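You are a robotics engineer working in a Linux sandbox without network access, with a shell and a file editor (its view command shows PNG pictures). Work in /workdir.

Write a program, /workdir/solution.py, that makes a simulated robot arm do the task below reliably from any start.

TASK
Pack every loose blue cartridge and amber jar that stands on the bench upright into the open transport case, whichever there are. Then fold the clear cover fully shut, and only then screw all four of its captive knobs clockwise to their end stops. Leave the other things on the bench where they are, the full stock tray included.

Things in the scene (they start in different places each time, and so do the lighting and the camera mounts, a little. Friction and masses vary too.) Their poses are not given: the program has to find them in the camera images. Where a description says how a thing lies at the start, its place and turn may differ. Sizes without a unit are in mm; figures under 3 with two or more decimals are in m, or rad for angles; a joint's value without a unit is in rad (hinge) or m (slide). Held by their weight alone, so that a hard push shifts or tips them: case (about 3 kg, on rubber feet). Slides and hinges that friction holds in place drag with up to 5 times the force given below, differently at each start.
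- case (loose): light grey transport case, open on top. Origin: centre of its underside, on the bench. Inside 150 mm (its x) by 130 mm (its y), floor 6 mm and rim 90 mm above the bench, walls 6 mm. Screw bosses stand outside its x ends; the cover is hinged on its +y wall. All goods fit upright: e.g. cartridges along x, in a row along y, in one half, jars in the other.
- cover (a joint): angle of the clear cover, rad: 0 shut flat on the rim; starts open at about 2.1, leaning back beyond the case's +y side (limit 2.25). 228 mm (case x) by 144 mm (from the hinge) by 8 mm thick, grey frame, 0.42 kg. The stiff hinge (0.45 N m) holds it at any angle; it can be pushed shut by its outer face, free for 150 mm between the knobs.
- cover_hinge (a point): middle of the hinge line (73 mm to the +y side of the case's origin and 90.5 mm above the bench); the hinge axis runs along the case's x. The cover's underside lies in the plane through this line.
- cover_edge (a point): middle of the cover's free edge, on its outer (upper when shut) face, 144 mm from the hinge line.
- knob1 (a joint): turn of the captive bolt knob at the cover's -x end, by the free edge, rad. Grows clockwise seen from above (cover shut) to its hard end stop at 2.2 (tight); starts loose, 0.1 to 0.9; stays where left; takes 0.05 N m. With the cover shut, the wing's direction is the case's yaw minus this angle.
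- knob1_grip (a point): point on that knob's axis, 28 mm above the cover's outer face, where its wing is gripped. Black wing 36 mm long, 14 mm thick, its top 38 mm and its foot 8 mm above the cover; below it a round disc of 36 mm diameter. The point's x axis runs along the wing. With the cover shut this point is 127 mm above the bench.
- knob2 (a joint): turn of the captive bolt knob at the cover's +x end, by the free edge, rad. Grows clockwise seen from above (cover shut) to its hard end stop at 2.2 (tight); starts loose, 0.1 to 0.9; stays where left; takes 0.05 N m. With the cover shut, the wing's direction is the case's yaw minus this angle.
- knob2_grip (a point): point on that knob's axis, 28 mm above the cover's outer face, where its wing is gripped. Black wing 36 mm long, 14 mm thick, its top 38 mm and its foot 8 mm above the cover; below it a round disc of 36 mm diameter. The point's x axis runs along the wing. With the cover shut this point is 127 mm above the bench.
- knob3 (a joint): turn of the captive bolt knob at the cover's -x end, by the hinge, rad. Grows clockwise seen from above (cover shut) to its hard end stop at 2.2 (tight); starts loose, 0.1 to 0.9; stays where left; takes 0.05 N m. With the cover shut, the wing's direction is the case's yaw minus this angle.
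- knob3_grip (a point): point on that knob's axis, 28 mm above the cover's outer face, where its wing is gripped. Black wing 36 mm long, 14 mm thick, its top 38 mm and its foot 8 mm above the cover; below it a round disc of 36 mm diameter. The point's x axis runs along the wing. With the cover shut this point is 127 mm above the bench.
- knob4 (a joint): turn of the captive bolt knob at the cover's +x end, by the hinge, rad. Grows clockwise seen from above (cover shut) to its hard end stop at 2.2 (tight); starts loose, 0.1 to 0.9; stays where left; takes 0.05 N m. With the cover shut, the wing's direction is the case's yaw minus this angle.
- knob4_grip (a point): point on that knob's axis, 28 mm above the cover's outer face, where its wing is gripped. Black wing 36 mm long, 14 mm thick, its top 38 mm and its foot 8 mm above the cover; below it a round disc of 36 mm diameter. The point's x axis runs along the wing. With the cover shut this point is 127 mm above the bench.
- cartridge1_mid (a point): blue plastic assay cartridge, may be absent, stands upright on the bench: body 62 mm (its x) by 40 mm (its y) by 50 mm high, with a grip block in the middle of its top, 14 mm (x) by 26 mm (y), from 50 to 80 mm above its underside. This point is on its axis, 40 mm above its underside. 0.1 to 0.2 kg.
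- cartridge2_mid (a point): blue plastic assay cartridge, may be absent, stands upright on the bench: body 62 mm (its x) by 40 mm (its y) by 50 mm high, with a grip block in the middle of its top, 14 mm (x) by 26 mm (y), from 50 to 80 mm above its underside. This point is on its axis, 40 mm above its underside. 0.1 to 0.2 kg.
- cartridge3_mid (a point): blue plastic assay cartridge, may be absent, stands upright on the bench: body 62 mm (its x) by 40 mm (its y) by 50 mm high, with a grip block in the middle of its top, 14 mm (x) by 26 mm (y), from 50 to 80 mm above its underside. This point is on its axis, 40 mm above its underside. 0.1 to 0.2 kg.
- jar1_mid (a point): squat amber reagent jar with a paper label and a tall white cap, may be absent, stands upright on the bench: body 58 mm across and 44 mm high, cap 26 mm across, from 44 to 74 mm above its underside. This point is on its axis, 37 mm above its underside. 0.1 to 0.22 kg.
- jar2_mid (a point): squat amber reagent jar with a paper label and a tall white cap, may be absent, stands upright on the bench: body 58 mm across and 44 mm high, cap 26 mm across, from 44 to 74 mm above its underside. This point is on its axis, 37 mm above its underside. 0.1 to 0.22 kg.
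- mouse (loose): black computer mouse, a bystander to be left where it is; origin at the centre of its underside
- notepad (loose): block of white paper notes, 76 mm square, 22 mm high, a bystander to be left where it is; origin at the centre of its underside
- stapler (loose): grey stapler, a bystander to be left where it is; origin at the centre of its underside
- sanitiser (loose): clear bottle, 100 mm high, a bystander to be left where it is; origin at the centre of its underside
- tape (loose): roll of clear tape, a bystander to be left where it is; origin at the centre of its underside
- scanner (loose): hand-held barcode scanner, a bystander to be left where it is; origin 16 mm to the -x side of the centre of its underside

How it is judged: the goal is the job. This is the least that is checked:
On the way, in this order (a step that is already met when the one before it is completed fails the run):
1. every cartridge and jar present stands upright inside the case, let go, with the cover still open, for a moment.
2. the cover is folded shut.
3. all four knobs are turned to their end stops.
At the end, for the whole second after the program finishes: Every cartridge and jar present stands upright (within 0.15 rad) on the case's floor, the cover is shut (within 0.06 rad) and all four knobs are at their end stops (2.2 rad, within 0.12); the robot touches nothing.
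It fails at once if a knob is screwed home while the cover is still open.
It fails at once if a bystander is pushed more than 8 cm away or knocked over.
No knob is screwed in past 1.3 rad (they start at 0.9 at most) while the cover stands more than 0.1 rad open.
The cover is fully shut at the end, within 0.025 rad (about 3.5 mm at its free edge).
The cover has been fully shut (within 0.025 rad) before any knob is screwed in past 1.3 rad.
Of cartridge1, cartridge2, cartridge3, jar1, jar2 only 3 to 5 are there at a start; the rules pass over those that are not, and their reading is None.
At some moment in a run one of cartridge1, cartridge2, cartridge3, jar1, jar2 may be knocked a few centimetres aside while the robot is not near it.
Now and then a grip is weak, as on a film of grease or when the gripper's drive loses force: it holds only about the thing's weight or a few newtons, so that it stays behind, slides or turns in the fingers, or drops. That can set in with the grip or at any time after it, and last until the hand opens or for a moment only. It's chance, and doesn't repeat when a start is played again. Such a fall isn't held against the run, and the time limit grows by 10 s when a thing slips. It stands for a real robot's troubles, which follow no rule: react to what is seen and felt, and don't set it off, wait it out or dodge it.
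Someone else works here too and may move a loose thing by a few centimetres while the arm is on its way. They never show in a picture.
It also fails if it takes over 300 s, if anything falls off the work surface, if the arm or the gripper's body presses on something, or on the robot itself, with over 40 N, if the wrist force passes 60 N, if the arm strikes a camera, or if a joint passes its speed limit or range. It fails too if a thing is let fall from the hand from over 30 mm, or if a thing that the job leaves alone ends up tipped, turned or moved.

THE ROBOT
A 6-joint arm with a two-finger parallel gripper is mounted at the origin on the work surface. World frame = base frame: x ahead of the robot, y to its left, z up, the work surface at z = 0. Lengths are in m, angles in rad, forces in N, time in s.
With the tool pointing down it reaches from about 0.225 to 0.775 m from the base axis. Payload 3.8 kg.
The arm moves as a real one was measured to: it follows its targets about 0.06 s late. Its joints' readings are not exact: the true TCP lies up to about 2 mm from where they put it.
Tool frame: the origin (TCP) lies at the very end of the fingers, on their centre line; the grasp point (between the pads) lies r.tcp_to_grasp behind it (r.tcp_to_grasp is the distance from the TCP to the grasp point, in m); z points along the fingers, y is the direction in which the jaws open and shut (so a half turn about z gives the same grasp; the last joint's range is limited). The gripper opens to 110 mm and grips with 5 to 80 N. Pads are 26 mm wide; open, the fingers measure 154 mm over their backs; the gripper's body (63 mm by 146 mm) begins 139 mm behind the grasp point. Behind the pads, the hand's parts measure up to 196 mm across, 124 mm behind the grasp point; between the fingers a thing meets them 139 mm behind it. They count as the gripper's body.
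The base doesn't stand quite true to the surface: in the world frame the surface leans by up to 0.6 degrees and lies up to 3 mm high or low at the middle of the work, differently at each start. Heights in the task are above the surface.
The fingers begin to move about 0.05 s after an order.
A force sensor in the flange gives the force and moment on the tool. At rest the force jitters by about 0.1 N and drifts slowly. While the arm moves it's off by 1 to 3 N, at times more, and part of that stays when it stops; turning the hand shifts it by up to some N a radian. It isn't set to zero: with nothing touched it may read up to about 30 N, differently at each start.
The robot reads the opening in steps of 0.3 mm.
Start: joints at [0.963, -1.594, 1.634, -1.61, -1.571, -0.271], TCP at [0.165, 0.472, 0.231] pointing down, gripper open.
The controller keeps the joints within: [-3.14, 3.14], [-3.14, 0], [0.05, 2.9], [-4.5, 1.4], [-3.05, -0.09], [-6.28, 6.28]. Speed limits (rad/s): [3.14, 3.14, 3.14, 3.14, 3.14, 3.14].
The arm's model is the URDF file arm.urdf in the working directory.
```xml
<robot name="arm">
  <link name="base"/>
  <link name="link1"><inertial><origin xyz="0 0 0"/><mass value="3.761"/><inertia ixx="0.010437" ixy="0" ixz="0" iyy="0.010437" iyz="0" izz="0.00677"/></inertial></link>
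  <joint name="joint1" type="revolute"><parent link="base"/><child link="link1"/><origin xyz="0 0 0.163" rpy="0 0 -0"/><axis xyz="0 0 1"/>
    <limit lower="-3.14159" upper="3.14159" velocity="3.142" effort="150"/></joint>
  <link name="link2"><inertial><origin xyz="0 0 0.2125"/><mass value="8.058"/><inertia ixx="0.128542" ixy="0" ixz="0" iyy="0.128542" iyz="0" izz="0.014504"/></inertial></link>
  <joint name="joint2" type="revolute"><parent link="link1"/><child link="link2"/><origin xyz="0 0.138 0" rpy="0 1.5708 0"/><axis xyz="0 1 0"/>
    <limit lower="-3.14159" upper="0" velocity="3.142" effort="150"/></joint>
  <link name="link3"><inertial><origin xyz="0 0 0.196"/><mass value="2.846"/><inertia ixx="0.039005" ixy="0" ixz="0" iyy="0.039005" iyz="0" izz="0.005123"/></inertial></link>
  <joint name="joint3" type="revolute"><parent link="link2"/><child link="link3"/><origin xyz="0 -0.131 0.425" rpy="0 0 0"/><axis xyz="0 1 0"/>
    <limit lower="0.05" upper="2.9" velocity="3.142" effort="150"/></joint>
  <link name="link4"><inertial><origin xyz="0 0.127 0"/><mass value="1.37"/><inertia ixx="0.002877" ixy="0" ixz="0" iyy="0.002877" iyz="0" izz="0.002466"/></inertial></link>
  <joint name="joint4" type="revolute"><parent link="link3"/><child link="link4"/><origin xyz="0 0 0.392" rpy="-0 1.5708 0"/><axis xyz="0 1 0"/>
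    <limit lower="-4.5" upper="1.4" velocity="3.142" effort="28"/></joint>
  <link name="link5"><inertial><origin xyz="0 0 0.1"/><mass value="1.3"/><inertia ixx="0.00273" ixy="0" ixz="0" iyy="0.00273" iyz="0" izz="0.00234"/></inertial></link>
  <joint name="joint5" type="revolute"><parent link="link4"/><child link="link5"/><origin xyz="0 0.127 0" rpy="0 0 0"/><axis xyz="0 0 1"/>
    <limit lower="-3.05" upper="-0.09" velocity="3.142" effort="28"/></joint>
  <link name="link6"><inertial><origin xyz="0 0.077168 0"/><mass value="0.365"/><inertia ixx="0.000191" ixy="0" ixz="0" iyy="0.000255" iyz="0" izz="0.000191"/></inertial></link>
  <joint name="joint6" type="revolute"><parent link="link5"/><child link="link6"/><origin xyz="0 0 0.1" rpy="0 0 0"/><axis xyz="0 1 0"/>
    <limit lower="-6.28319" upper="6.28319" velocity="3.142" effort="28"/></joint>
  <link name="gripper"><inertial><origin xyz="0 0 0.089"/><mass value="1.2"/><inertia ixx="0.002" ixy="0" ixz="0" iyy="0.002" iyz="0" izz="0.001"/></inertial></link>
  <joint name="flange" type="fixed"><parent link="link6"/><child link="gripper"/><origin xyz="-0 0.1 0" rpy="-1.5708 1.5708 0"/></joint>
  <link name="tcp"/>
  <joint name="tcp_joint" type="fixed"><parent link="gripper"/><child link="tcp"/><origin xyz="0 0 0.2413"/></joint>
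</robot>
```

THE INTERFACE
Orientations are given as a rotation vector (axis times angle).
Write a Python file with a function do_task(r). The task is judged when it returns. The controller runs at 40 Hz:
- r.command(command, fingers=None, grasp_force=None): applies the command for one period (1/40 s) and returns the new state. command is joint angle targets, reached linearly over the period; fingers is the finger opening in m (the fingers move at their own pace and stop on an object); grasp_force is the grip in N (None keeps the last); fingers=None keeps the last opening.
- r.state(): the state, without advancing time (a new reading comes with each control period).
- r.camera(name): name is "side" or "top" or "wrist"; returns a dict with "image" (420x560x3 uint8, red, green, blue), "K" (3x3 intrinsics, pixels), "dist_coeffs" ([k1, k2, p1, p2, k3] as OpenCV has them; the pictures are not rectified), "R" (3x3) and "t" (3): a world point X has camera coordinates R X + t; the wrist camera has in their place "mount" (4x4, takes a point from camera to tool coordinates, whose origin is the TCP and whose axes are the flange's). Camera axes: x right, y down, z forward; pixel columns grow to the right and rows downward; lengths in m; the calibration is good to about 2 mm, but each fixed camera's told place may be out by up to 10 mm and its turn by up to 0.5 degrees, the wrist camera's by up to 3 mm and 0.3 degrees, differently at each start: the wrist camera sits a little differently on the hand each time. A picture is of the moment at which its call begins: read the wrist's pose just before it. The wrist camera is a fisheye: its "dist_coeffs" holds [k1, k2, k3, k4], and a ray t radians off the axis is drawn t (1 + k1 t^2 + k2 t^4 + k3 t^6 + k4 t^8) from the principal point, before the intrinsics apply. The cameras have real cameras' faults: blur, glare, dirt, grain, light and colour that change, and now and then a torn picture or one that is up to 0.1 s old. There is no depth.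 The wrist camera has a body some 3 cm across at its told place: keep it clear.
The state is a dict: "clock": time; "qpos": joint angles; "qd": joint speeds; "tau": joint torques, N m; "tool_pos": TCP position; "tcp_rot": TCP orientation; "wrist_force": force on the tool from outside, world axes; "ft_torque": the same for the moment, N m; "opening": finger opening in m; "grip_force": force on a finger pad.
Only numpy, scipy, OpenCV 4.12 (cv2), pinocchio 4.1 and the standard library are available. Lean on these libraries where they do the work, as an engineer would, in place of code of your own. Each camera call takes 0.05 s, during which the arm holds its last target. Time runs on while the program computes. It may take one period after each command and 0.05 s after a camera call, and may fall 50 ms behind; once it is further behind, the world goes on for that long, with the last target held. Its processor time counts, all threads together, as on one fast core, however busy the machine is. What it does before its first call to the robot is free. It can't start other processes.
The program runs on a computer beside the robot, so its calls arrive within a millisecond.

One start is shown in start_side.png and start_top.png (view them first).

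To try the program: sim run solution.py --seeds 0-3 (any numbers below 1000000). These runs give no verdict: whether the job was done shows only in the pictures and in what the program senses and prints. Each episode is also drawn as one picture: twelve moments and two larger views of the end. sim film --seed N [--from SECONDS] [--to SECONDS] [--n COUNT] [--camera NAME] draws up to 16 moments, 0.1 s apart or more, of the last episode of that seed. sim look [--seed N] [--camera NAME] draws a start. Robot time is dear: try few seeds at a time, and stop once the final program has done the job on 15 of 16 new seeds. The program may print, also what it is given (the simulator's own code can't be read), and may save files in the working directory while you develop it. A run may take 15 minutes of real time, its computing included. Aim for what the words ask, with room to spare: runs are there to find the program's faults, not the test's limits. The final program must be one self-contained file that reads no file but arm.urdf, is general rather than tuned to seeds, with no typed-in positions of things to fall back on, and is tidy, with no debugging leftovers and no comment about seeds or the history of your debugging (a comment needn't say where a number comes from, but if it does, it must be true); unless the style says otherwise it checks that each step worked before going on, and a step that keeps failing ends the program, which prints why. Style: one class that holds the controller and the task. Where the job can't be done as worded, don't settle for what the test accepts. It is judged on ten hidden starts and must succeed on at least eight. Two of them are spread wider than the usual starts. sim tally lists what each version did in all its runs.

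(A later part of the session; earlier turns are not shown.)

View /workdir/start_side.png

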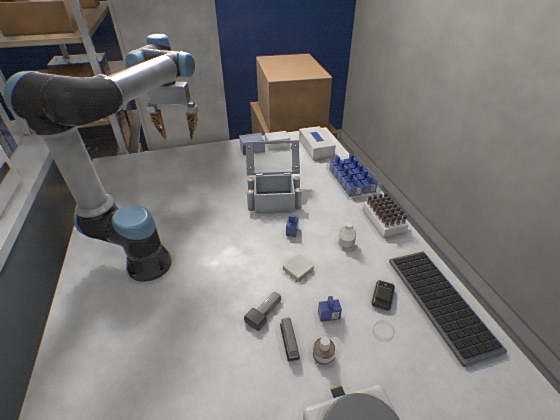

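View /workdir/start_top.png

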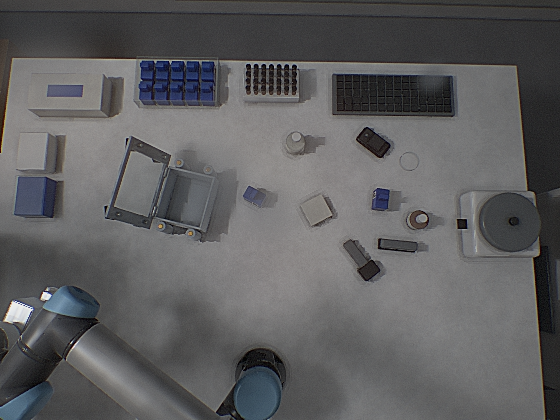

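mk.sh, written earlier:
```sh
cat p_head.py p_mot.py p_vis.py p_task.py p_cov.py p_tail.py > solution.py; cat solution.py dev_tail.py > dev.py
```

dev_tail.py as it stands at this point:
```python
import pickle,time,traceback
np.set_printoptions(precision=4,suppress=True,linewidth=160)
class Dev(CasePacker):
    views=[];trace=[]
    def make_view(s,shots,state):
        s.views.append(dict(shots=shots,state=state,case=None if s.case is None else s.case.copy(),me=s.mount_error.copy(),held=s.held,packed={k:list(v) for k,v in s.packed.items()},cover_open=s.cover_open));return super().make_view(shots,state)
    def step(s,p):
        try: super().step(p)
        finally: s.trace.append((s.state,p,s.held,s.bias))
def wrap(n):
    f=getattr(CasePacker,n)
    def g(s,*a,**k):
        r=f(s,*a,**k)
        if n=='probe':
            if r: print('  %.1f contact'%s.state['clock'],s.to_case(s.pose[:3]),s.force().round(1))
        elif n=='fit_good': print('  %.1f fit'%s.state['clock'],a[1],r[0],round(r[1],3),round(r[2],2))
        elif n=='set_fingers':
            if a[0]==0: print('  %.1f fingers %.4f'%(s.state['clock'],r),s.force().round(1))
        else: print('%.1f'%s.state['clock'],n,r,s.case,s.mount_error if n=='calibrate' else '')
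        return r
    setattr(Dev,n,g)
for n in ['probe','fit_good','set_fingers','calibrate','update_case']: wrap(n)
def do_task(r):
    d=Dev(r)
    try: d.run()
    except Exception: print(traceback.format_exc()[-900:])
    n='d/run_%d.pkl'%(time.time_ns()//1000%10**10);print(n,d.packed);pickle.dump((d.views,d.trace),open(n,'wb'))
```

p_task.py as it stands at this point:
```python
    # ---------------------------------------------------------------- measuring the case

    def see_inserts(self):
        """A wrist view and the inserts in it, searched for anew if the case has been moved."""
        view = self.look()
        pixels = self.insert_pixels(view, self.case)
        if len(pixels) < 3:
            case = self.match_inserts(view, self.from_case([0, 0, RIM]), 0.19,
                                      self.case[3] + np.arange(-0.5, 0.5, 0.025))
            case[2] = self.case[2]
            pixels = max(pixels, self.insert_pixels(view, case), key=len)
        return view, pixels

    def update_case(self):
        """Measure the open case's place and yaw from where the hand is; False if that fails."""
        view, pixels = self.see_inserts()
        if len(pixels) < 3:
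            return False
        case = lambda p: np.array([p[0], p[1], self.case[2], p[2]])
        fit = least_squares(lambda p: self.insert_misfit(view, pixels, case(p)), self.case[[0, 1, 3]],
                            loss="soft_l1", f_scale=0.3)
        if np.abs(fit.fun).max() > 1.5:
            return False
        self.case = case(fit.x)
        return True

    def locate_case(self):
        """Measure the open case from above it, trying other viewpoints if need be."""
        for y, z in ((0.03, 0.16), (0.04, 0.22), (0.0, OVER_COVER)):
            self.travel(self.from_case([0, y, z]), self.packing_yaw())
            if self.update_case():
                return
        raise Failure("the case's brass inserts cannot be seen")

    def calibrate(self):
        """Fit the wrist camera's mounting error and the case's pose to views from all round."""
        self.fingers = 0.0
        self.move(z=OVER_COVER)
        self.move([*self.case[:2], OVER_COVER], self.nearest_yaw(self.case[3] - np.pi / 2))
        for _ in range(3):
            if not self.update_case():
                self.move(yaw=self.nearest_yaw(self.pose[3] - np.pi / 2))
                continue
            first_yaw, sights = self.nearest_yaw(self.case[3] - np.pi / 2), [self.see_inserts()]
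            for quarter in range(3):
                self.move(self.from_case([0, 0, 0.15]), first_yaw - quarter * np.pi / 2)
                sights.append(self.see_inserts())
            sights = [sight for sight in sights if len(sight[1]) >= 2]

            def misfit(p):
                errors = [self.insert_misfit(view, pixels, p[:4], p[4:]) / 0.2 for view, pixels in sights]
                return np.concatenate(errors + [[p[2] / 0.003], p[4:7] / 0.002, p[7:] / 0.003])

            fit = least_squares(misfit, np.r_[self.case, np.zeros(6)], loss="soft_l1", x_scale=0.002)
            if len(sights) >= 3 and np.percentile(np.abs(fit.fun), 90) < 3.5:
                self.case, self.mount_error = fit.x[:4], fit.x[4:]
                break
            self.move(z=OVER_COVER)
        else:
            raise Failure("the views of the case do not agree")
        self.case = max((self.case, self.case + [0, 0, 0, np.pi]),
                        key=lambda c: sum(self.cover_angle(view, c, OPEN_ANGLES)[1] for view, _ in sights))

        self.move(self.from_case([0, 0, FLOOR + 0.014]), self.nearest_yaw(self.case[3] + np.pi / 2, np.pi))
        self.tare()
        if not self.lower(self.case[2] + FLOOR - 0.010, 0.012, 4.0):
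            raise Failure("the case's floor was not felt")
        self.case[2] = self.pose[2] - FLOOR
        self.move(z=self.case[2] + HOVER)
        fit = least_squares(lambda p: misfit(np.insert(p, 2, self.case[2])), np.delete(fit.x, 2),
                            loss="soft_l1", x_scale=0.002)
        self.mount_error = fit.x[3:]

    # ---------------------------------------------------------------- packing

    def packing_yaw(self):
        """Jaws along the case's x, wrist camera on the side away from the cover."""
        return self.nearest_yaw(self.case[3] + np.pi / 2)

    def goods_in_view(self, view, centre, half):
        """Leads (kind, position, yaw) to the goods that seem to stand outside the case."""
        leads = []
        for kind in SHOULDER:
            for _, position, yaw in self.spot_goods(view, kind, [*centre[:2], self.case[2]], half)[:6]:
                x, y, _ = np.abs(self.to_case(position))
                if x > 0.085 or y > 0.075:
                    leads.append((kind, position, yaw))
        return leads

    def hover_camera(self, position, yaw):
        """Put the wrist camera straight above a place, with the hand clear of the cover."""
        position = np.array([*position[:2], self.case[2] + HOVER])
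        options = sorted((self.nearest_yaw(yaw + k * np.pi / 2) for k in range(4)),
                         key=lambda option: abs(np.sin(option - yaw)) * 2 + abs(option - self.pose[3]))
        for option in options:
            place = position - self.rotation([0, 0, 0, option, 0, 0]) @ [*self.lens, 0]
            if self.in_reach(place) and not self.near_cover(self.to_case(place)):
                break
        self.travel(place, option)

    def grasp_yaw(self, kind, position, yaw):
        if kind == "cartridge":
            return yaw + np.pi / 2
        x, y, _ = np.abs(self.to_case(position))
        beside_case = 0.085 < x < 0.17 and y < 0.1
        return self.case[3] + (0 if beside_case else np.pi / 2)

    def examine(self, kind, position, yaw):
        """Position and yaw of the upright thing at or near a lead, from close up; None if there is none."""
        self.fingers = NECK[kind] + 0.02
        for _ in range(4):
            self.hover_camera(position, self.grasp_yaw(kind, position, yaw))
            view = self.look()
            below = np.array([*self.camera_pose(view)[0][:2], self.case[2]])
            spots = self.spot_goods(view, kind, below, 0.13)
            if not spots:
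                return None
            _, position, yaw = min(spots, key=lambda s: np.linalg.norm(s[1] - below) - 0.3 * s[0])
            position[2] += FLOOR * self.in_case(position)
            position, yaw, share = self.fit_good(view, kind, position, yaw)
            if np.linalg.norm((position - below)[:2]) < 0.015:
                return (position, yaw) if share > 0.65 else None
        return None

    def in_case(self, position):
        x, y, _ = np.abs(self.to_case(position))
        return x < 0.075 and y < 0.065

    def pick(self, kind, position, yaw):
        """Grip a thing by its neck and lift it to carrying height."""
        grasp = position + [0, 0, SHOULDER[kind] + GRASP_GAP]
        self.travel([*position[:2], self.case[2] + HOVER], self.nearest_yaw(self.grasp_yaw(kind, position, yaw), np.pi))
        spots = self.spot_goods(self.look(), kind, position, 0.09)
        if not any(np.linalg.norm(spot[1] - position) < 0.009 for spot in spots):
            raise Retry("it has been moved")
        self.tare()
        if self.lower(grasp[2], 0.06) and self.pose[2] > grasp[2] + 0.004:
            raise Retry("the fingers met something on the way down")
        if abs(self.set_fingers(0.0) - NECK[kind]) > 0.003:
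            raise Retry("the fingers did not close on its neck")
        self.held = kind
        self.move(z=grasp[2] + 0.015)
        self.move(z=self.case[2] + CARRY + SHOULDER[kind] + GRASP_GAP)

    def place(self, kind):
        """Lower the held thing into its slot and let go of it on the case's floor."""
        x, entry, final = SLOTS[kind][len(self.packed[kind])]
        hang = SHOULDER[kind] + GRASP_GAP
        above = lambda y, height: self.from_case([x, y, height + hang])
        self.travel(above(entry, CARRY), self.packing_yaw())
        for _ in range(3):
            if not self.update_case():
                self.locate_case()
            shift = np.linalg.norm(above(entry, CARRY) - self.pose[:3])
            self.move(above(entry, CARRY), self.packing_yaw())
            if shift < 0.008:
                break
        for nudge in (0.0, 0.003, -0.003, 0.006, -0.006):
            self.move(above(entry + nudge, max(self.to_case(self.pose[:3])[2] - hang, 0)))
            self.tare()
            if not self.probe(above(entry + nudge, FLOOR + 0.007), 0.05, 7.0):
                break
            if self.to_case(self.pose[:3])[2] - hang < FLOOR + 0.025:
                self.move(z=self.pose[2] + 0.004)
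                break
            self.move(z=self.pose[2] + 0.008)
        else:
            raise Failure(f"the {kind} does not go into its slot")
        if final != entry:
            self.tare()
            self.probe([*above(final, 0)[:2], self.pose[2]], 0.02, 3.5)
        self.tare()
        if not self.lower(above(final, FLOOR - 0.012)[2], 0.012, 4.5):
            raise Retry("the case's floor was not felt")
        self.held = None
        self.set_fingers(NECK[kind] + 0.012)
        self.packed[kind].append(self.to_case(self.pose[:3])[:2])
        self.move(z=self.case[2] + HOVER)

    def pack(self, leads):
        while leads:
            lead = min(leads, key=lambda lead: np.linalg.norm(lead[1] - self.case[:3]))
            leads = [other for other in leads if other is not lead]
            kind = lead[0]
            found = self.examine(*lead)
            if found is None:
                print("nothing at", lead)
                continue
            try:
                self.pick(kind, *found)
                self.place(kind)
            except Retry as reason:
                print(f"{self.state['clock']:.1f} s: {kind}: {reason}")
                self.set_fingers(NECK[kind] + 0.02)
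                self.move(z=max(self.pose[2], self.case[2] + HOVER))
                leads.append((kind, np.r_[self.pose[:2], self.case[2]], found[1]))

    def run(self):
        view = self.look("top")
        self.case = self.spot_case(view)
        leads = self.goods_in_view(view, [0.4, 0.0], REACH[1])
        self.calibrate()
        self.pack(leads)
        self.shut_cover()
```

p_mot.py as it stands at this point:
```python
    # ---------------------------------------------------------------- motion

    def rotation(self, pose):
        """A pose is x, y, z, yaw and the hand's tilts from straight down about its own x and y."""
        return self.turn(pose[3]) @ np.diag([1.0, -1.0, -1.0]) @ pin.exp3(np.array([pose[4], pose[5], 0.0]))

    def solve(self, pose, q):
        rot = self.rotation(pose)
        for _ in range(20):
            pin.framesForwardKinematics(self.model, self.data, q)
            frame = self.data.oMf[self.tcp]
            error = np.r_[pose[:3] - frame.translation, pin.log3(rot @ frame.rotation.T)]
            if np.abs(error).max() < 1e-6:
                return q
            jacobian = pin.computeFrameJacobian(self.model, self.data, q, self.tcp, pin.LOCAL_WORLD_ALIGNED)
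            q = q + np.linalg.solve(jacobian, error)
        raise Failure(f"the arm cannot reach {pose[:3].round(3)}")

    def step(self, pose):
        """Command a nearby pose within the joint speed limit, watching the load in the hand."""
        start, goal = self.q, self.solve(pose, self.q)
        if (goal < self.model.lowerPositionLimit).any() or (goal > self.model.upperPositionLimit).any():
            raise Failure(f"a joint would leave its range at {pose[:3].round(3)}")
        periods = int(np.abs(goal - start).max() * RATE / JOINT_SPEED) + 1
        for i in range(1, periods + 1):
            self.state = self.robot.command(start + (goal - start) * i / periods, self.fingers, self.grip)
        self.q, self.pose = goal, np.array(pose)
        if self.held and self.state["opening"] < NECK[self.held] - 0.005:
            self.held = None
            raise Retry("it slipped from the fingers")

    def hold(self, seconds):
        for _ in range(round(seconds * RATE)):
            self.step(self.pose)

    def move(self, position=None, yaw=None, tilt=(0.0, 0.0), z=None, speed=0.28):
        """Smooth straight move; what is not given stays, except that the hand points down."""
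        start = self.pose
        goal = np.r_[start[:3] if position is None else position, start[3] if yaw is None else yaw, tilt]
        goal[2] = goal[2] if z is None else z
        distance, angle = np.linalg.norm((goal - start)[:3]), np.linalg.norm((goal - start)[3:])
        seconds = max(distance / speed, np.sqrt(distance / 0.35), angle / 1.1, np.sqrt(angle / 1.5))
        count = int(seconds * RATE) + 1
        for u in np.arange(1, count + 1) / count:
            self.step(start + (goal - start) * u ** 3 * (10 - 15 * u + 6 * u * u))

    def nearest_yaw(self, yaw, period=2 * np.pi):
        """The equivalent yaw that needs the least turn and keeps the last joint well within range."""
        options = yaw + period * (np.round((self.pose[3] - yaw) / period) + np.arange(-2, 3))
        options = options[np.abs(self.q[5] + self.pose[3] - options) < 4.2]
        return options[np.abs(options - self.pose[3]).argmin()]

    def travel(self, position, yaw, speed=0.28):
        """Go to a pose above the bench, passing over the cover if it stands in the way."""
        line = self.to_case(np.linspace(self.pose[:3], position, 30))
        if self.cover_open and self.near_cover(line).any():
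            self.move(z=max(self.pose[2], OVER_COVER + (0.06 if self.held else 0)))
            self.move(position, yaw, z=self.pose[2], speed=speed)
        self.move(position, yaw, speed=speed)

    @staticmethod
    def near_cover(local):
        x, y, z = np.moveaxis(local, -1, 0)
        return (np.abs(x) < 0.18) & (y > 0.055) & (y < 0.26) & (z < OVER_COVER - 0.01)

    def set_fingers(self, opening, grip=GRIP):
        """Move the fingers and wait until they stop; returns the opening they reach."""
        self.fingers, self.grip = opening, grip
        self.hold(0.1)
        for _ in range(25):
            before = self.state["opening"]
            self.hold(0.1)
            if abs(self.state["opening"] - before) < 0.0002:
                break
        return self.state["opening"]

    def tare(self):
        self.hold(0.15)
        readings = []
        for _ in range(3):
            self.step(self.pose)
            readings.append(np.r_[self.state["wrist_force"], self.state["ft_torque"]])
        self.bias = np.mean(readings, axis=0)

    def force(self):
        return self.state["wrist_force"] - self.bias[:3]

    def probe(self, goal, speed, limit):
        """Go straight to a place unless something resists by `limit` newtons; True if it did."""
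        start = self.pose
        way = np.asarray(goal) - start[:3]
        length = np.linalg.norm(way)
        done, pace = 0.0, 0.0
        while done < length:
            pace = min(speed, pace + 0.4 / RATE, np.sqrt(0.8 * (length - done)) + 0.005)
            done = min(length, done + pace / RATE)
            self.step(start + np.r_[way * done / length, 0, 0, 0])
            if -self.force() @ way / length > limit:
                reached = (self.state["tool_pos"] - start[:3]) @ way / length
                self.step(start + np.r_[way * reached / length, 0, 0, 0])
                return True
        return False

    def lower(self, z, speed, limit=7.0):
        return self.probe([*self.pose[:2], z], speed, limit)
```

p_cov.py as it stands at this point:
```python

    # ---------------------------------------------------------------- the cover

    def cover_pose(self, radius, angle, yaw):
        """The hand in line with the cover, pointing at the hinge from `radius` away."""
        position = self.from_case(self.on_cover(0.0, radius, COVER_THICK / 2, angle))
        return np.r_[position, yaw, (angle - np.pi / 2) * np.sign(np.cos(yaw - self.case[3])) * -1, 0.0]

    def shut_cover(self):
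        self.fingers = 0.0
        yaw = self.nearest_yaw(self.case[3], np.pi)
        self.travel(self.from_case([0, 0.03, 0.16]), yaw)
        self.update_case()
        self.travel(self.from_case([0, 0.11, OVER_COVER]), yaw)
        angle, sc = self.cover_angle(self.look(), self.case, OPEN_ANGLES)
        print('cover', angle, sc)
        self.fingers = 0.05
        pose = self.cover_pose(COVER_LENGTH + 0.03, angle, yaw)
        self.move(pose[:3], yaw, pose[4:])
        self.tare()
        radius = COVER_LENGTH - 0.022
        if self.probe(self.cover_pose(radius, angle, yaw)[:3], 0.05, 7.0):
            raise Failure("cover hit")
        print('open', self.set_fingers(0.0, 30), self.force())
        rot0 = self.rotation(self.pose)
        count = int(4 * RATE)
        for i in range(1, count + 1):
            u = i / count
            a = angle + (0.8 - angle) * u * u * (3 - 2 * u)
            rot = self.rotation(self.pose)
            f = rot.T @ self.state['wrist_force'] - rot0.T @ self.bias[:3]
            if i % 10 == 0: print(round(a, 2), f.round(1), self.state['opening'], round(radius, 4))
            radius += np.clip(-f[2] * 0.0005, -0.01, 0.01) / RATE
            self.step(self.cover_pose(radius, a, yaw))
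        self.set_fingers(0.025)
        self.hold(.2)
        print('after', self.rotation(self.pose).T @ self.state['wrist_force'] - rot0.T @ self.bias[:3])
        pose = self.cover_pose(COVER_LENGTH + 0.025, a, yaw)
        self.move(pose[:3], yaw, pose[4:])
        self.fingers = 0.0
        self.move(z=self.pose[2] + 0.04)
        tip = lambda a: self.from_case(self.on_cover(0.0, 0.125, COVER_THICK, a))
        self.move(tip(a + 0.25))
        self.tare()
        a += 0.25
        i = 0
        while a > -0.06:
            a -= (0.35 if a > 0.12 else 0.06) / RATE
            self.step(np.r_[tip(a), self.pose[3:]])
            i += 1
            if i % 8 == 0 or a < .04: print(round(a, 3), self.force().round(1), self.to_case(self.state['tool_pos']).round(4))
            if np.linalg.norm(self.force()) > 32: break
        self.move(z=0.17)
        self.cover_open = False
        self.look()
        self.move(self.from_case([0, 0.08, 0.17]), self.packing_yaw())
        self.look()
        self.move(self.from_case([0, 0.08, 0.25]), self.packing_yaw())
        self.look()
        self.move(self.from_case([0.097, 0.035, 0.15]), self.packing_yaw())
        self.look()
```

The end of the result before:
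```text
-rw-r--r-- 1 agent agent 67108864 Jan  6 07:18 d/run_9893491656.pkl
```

```bash
cd /workdir; rm d/run_*; python3 - <<'E'
s=open('dev_tail.py').read()
s=s.replace("dict(shots=shots,","dict(shots=[dict(shots[0],image=np.median([x['image'] for x in shots],0).astype('u1'))]*3,")
s=s.replace("pickle.dump((d.views,d.trace),open(n,'wb'))","pickle.dump((d.views[-80:],d.trace),open(n,'wb'))")
open('dev_tail.py','w').write(s)
s=open('p_task.py').read()
s=s.replace("abs(self.set_fingers(0.0) - NECK[kind]) > 0.003","not -0.0045 < self.set_fingers(0.0) - NECK[kind] < 0.001")
open('p_task.py','w').write(s)
s=open('p_mot.py').read()
s=s.replace("NECK[self.held] - 0.005","NECK[self.held] - 0.007")
open('p_mot.py','w').write(s)
s=open('p_cov.py').read()
s=s.replace("if i % 8 == 0 or a < .04: print","if i % 30 == 0: print").replace("if i % 10 == 0: print","if i % 20 == 0: print").replace("> 32: break","> 25: break")
s+='''        for bolt in BOLTS:
            self.fingers = 0.04
            yaw = self.nearest_yaw(self.case[3] - 0.5 - 0.9, np.pi) + 0.9
            self.move(self.from_case([*bolt, 0.155]), yaw)
            self.look()
            self.tare()
            self.lower(self.case[2] + 0.114, 0.05)
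            self.set_fingers(0.0)
            a = 0.5
            out = []
            while a < 2.6:
                a += 0.6 / RATE
                self.step(np.r_[self.pose[:3], yaw - (a - 0.5), 0, 0])
                tq = self.state['ft_torque'][2] - self.bias[5]
                out.append([a, tq, *self.force(), self.state['opening'] * 1000])
                if abs(tq) > 0.6: break
            print(np.round(out[:-8:20] + out[-8:], 2))
            self.move(yaw=self.pose[3] + 0.03)
            self.set_fingers(0.035)
            self.move(z=0.155)
        self.move(self.from_case([0, 0.08, 0.17]), self.packing_yaw())
        self.look()
'''
open('p_cov.py','w').write(s)
E
sh mk.sh; time sim run dev.py --seeds 0,15
```

```text
seed 0: ran (106.55 s, 0.45 s of it while the program computed)
  peaks (forces smoothed over 0.04 s; joint_speed as a share of its limit): {'wrist_N': 26.16, 'joint_speed': 0.73}; upsets: ['cartridge1 knocked at 55.5 s']
  printed:
    2.7 update_case True [ 0.4704  0.2631  0.     -0.2354] 
      10.1 contact [0.     0.     0.0064] [-1.4 -0.5  6.9]
    10.7 calibrate None [ 0.4726  0.2649  0.0039 -0.2366] [-0.0003 -0.0007  0.0008  0.0023 -0.002   0.    ]
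      12.7 fit cartridge [0.5614 0.0213 0.0039] 1.273 1.0
      15.5 fingers 0.0118 [ 0.8 -0.4 -1.3]
    18.2 update_case True [ 0.4723  0.2649  0.0039 -0.2372] 
      22.4 contact [-0.037  -0.0435  0.0643] [-2.2 -0.8 10.3]
      25.0 fit cartridge [ 0.5669 -0.2475  0.0039] 0.086 1.0
      27.8 fingers 0.0118 [-0.2 -0.1 -1.3]
    30.9 update_case True [ 0.4727  0.2652  0.0039 -0.2362] 
      35.0 contact [-0.037   0.0435  0.0662] [-3.6  0.3 10.4]
      38.1 fit jar [ 0.4963 -0.3251  0.0039] -0.0 1.0
      41.0 fingers 0.0231 [-0.5  0.1 -1.2]
    44.0 update_case False [ 0.4727  0.2652  0.0039 -0.2362] 
    44.9 update_case True [ 0.4728  0.2651  0.0039 -0.2361] 
    45.7 update_case False [ 0.4728  0.2651  0.0039 -0.2361] 
    46.6 update_case True [ 0.4728  0.2651  0.0039 -0.236 ] 
    47.4 update_case False [ 0.4728  0.2651  0.0039 -0.236 ] 
    48.3 update_case True [ 0.4728  0.2651  0.0039 -0.2361] 
      52.6 contact [ 0.034  -0.0335  0.0601] [-3.3 -0.5 11.5]
    55.1 update_case False [ 0.4728  0.2651  0.0039 -0.2361] 
    cover 2.0700000000000003 0.38815936
      59.4 fingers 0.0062 [3.1 9.5 0.8]
    open 0.006215999999999999 [3.1081 9.4833 0.8232]
    2.02 [-1.1  8.   0.2] 0.006215999999999999 0.1226
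    1.87 [0.1 6.1 1.4] 0.006215999999999999 0.1224
    1.67 [0.4 4.  1. ] 0.006215999999999999 0.122
    1.44 [3.8 0.1 0.6] 0.00592 0.1217
    1.2 [ 5.2 -2.9 -0.1] 0.00592 0.1215
    1.0 [ 7.5 -5.6 -0.5] 0.00592 0.1215
    0.85 [ 9.7 -7.3 -0.8] 0.00592 0.1217
    0.8 [10.1 -8.3 -0.5] 0.00592 0.1218
    after [  0.3539 -14.6239  -1.5807]
    0.787 [1.1 5.2 5.2] [ 0.     -0.0076  0.1863]
    0.525 [-1.4  4.5  5.1] [ 0.     -0.0292  0.1625]
    0.262 [-1.7  4.   5.2] [-0.     -0.0443  0.1333]
    0.094 [-2.1  3.4  5. ] [ 0.     -0.0502  0.111 ]
    0.049 [-1.5  3.1  4.7] [ 0.     -0.051   0.1054]
    0.004 [-1.6  2.9  5.4] [ 0.     -0.0515  0.0998]
      78.3 fingers 0.0127 [-1.1  0.  -0.2]
    [[  0.52  -0.1   -1.24  -0.34   0.23  12.73]
     [  0.82   0.13  -2.65  -3.01   0.71  12.14]
     [  1.11   0.11  -5.87  -4.96   1.65  12.14]
     [  1.41   0.12 -10.02  -6.09   2.68  12.14]
     [  1.71   0.11 -13.45  -5.35   3.87  12.14]
     [  2.01   0.1  -16.2   -4.14   4.36  12.14]
     [  2.16   0.11 -18.38  -3.72   3.89  12.14]
     [  2.18   0.11 -18.64  -3.38   4.05  12.14]
     [  2.19   0.11 -18.15  -3.21   4.08  12.14]
     [  2.21   0.12 -18.76  -2.78   3.76  12.14]
     [  2.22   0.24 -18.19  -2.68   2.82  12.14]
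     [  2.24   0.36 -18.55  -2.3    3.57  11.84]
     [  2.25   0.51 -17.9   -2.74   3.33  12.14]
     [  2.27   0.6  -16.99  -1.76   1.78  12.14]]
      85.5 fingers 0.0124 [-0.6 -0.8  0.1]
    [[ 0.52 -0.15 -0.13 -0.93 -0.11 12.43]
     [ 0.82  0.19 -1.31 -2.04 -0.64 11.84]
     [ 1.11  0.18 -2.24 -3.39 -1.38 11.84]
     [ 1.41  0.18 -3.69 -3.45 -1.65 11.84]
     [ 1.71  0.18 -4.96 -4.25 -2.09 11.84]
     [ 2.01  0.16 -5.9  -3.29 -3.03 11.84]
     [ 2.18  0.16 -7.3  -2.57 -2.88 11.84]
     [ 2.19  0.16 -7.39 -2.69 -2.88 11.84]
     [ 2.21  0.18 -7.48 -2.45 -3.35 11.84]
     [ 2.22  0.16 -7.08 -2.3  -3.09 11.84]
     [ 2.24  0.28 -7.65 -2.22 -2.5  11.84]
     [ 2.25  0.41 -7.71 -2.12 -2.29 12.14]
     [ 2.27  0.53 -8.35 -2.12 -2.1  12.14]
     [ 2.28  0.66 -8.14 -2.43 -2.16 12.43]]
      92.8 fingers 0.0121 [ 0.3  0.2 -0.7]
    [[ 0.52 -0.1   0.39  0.34 -0.21 12.14]
     [ 0.82  0.14 -0.07 -0.24 -1.25 11.84]
     [ 1.11  0.14 -0.19 -1.4  -2.41 11.84]
     [ 1.41  0.13 -1.06 -1.93 -2.55 11.84]
     [ 1.71  0.12 -2.1  -1.35 -3.11 11.84]
     [ 2.01  0.11 -3.77 -1.35 -4.13 11.84]
     [ 2.19  0.11 -4.53 -1.15 -3.98 11.84]
     [ 2.21  0.12 -4.42 -1.05 -3.74 11.84]
     [ 2.22  0.11 -4.1  -0.91 -4.03 11.84]
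     [ 2.24  0.16 -5.03 -0.82 -3.34 11.84]
     [ 2.25  0.3  -5.02 -0.65 -3.72 12.14]
     [ 2.27  0.43 -5.08 -0.96 -4.23 12.43]
     [ 2.28  0.56 -5.47 -1.   -3.79 12.43]
     [ 2.3   0.69 -5.65 -1.09 -3.55 12.73]]
      100.2 fingers 0.0127 [ 0.2  0.2 -1.1]
    [[  0.52  -0.05   0.14   0.63  -0.89  12.73]
     [  0.82   0.08  -2.    -1.69  -0.35  12.43]
     [  1.11   0.08  -4.21  -3.46  -0.14  12.43]
     [  1.41   0.06  -6.46  -3.74  -0.31  12.43]
     [  1.71   0.07 -10.31  -3.47   0.16  12.43]
     [  2.01   0.06 -12.48  -2.44   0.07  12.43]
     [  2.18   0.06 -14.61  -1.83  -0.04  12.43]
     [  2.19   0.05 -14.59  -1.68  -0.21  12.43]
     [  2.21   0.14 -14.09  -1.62   0.18  12.14]
     [  2.22   0.24 -14.06  -1.34  -0.25  12.14]
     [  2.24   0.35 -14.16  -1.47  -0.88  11.84]
     [  2.25   0.53 -14.09  -1.34  -0.32  12.14]
     [  2.27   0.56 -13.07  -0.83  -0.83  12.14]
     [  2.28   0.7  -14.12  -1.69  -0.28  12.43]]
    d/run_30663493.pkl {'cartridge': [array([-0.037 , -0.0435]), array([-0.037 ,  0.0435])], 'jar': [array([ 0.034 , -0.0335])]}
seed 15: ran (104.62 s, 0.47 s of it while the program computed)
  peaks (forces smoothed over 0.04 s; joint_speed as a share of its limit): {'wrist_N': 26.61, 'joint_speed': 0.73}; upsets: ['jar1 knocked at 39.6 s']
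  printed:
    3.2 update_case True [ 0.5556  0.1434  0.     -0.2237] 
      10.7 contact [0.     0.     0.0043] [-1.7 -0.1  6.1]
    11.3 calibrate None [ 0.5604  0.1427 -0.0014 -0.2245] [ 0.0017 -0.0043  0.0018  0.0009 -0.0042 -0.0002]
      12.8 fit cartridge [ 0.4209 -0.157  -0.0014] 1.627 1.0
      15.6 fingers 0.0118 [-0.2  0.1 -0. ]
    17.8 update_case True [ 0.56    0.1427 -0.0014 -0.2248] 
      22.0 contact [-0.037  -0.0435  0.0655] [-5.1 -1.  11.5]
      24.1 fit jar [ 0.5637 -0.2703 -0.0014] -0.0 1.0
      27.0 fingers 0.0231 [ 0.4  0.1 -0.8]
    29.4 update_case False [ 0.56    0.1427 -0.0014 -0.2248] 
    30.3 update_case True [ 0.5604  0.1429 -0.0014 -0.2239] 
    31.1 update_case False [ 0.5604  0.1429 -0.0014 -0.2239] 
    32.0 update_case True [ 0.5604  0.1429 -0.0014 -0.224 ] 
    32.8 update_case False [ 0.5604  0.1429 -0.0014 -0.224 ] 
    33.7 update_case True [ 0.5604  0.1429 -0.0014 -0.2241] 
      38.0 contact [ 0.034  -0.0335  0.0598] [-4.  -0.9 11.7]
      40.5 fit cartridge [ 0.5257 -0.358  -0.0014] 2.685 1.0
      43.3 fingers 0.0118 [ 0.9  0.1 -1.5]
    46.3 update_case True [ 0.5603  0.1428 -0.0014 -0.2239] 
      50.3 contact [-0.037   0.0435  0.0672] [-4.4 -0.  12.3]
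    52.8 update_case False [ 0.5603  0.1428 -0.0014 -0.2239] 
    cover 2.08 0.37812877
      56.8 fingers 0.0059 [ 0.7  1.8 -0.3]
    open 0.00592 [ 0.7382  1.8379 -0.339 ]
    2.02 [-1.7  8.5  0.3] 0.006215999999999999 0.122
    1.88 [-1.   8.9  0.7] 0.006215999999999999 0.1219
    1.68 [-0.2  8.9  0.9] 0.006215999999999999 0.1217
    1.44 [0.1 9.5 0.7] 0.00592 0.1215
    1.2 [1.6 9.3 0.8] 0.00592 0.1212
    1.0 [ 3.8 10.4  1.5] 0.00592 0.121
    0.86 [ 5.5 11.1  0.4] 0.00592 0.1209
    0.8 [ 6.  11.2  0.3] 0.00592 0.1208
    after [ 0.4156  5.6226 -4.979 ]
    0.787 [1.  5.1 6.6] [ 0.     -0.0076  0.1863]
    0.525 [-0.9  4.4  5.1] [ 0.0001 -0.0292  0.1625]
    0.262 [-1.   4.6  4.7] [ 0.0001 -0.0442  0.1333]
    0.094 [-0.6  3.8  5.8] [ 0.0001 -0.0501  0.1111]
    0.049 [-0.4  3.4  6.2] [ 0.0001 -0.0509  0.1055]
    0.004 [-0.7  3.7  5.8] [ 0.0002 -0.0514  0.0999]
      75.9 fingers 0.0130 [-1.   0.   0.2]
    [[  0.52   0.25  -1.04  -0.15   0.15  13.02]
     [  0.82   0.26  -2.25  -1.24   0.38  13.02]
     [  1.11   0.28  -4.59  -2.3    1.7   13.02]
     [  1.41   0.26  -5.92  -1.63   2.79  13.02]
     [  1.71   0.23  -8.08  -1.17   2.78  13.02]
     [  2.01   0.19  -8.69  -0.12   4.44  13.02]
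     [  2.27   0.16  -9.53   0.2    3.91  13.02]
     [  2.28   0.17  -9.61   0.79   4.18  13.02]
     [  2.3    0.17 -10.06   0.56   3.67  13.02]
     [  2.31   0.24 -10.09   0.79   3.54  13.02]
     [  2.33   0.37 -10.18   0.14   3.82  13.32]
     [  2.34   0.47 -10.24   0.28   3.96  13.62]
     [  2.36   0.58 -10.23   0.27   4.01  13.62]
     [  2.37   0.65  -9.6    0.91   3.63  13.91]]
      83.4 fingers 0.0127 [ 2.   1.9 -0.7]
    [[ 0.52 -0.08  2.02  1.63 -0.96 12.73]
     [ 0.82  0.09  1.3   1.72 -1.52 12.43]
     [ 1.11  0.1   1.59  1.43 -1.43 12.43]
     [ 1.41  0.11  1.54  1.09 -1.61 12.43]
     [ 1.71  0.06  2.37  1.26 -2.68 12.43]
     [ 2.01  0.03  2.27  1.55 -2.51 12.14]
     [ 2.18  0.02  2.07  1.92 -3.28 12.14]
     [ 2.19  0.01  1.99  1.48 -2.68 12.14]
     [ 2.21  0.08  1.2   1.03 -2.67 12.14]
     [ 2.22  0.17  1.28  1.46 -2.9  12.14]
     [ 2.24  0.33  1.02  1.82 -1.82 11.84]
     [ 2.25  0.42  1.29  1.72 -1.93 12.14]
     [ 2.27  0.54  0.57  1.38 -1.91 12.14]
     [ 2.28  0.6   1.16  1.18 -2.   12.43]]
      90.7 fingers 0.0124 [ 2.6  1.1 -2.3]
    [[ 0.52  0.26  2.34  1.34 -1.95 12.43]
     [ 0.82  0.26  2.34  1.41 -2.72 12.43]
     [ 1.11  0.26  1.86  1.36 -2.56 12.43]
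     [ 1.41  0.25  2.05  0.89 -2.8  12.43]
     [ 1.71  0.24  2.03  1.61 -2.96 12.43]
     [ 2.01  0.2   2.2   1.84 -2.93 12.43]
     [ 2.21  0.16  2.82  2.13 -3.62 12.43]
     [ 2.22  0.18  2.03  2.3  -4.22 12.43]
     [ 2.24  0.18  2.27  2.6  -3.68 12.43]
     [ 2.25  0.16  2.41  2.5  -3.52 12.43]
     [ 2.27  0.24  2.66  1.79 -3.47 12.43]
     [ 2.28  0.37  2.53  2.08 -3.75 12.43]
     [ 2.3   0.52  1.29  1.9  -3.53 12.73]
     [ 2.31  0.6   1.51  1.79 -2.75 13.02]]
      98.1 fingers 0.0127 [-0.4  0.5 -1.4]
    [[ 0.52  0.25 -0.39  0.31 -1.31 12.73]
     [ 0.82  0.25 -1.65 -0.52 -0.92 12.73]
     [ 1.11  0.24 -2.84 -0.84 -0.1  12.73]
     [ 1.41  0.24 -4.6  -1.38  0.8  12.73]
     [ 1.71  0.22 -6.12 -1.36  1.07 12.73]
     [ 2.01  0.2  -8.17 -0.47  1.81 12.73]
     [ 2.25  0.17 -8.89  0.17  2.21 12.73]
     [ 2.27  0.17 -8.73  1.02  2.46 12.73]
     [ 2.28  0.17 -9.24  0.48  1.78 12.73]
     [ 2.3   0.2  -8.49  0.3   1.47 12.73]
     [ 2.31  0.34 -9.09 -0.03  2.06 13.02]
     [ 2.33  0.46 -8.61  0.34  2.41 13.32]
     [ 2.34  0.59 -8.99 -0.15  2.43 13.62]
     [ 2.36  0.66 -8.75  0.73  2.34 13.62]]
    d/run_25584136.pkl {'cartridge': [array([-0.037 , -0.0435]), array([-0.037 ,  0.0435])], 'jar': [array([ 0.034 , -0.0335])]}
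seed 0 drawn, picture: /workdir/pics/film_21_0.png
seed 15 drawn, picture: /workdir/pics/film_21_15.png
2 run

real	1m47.650s
user	0m0.026s
sys	0m0.008s
```

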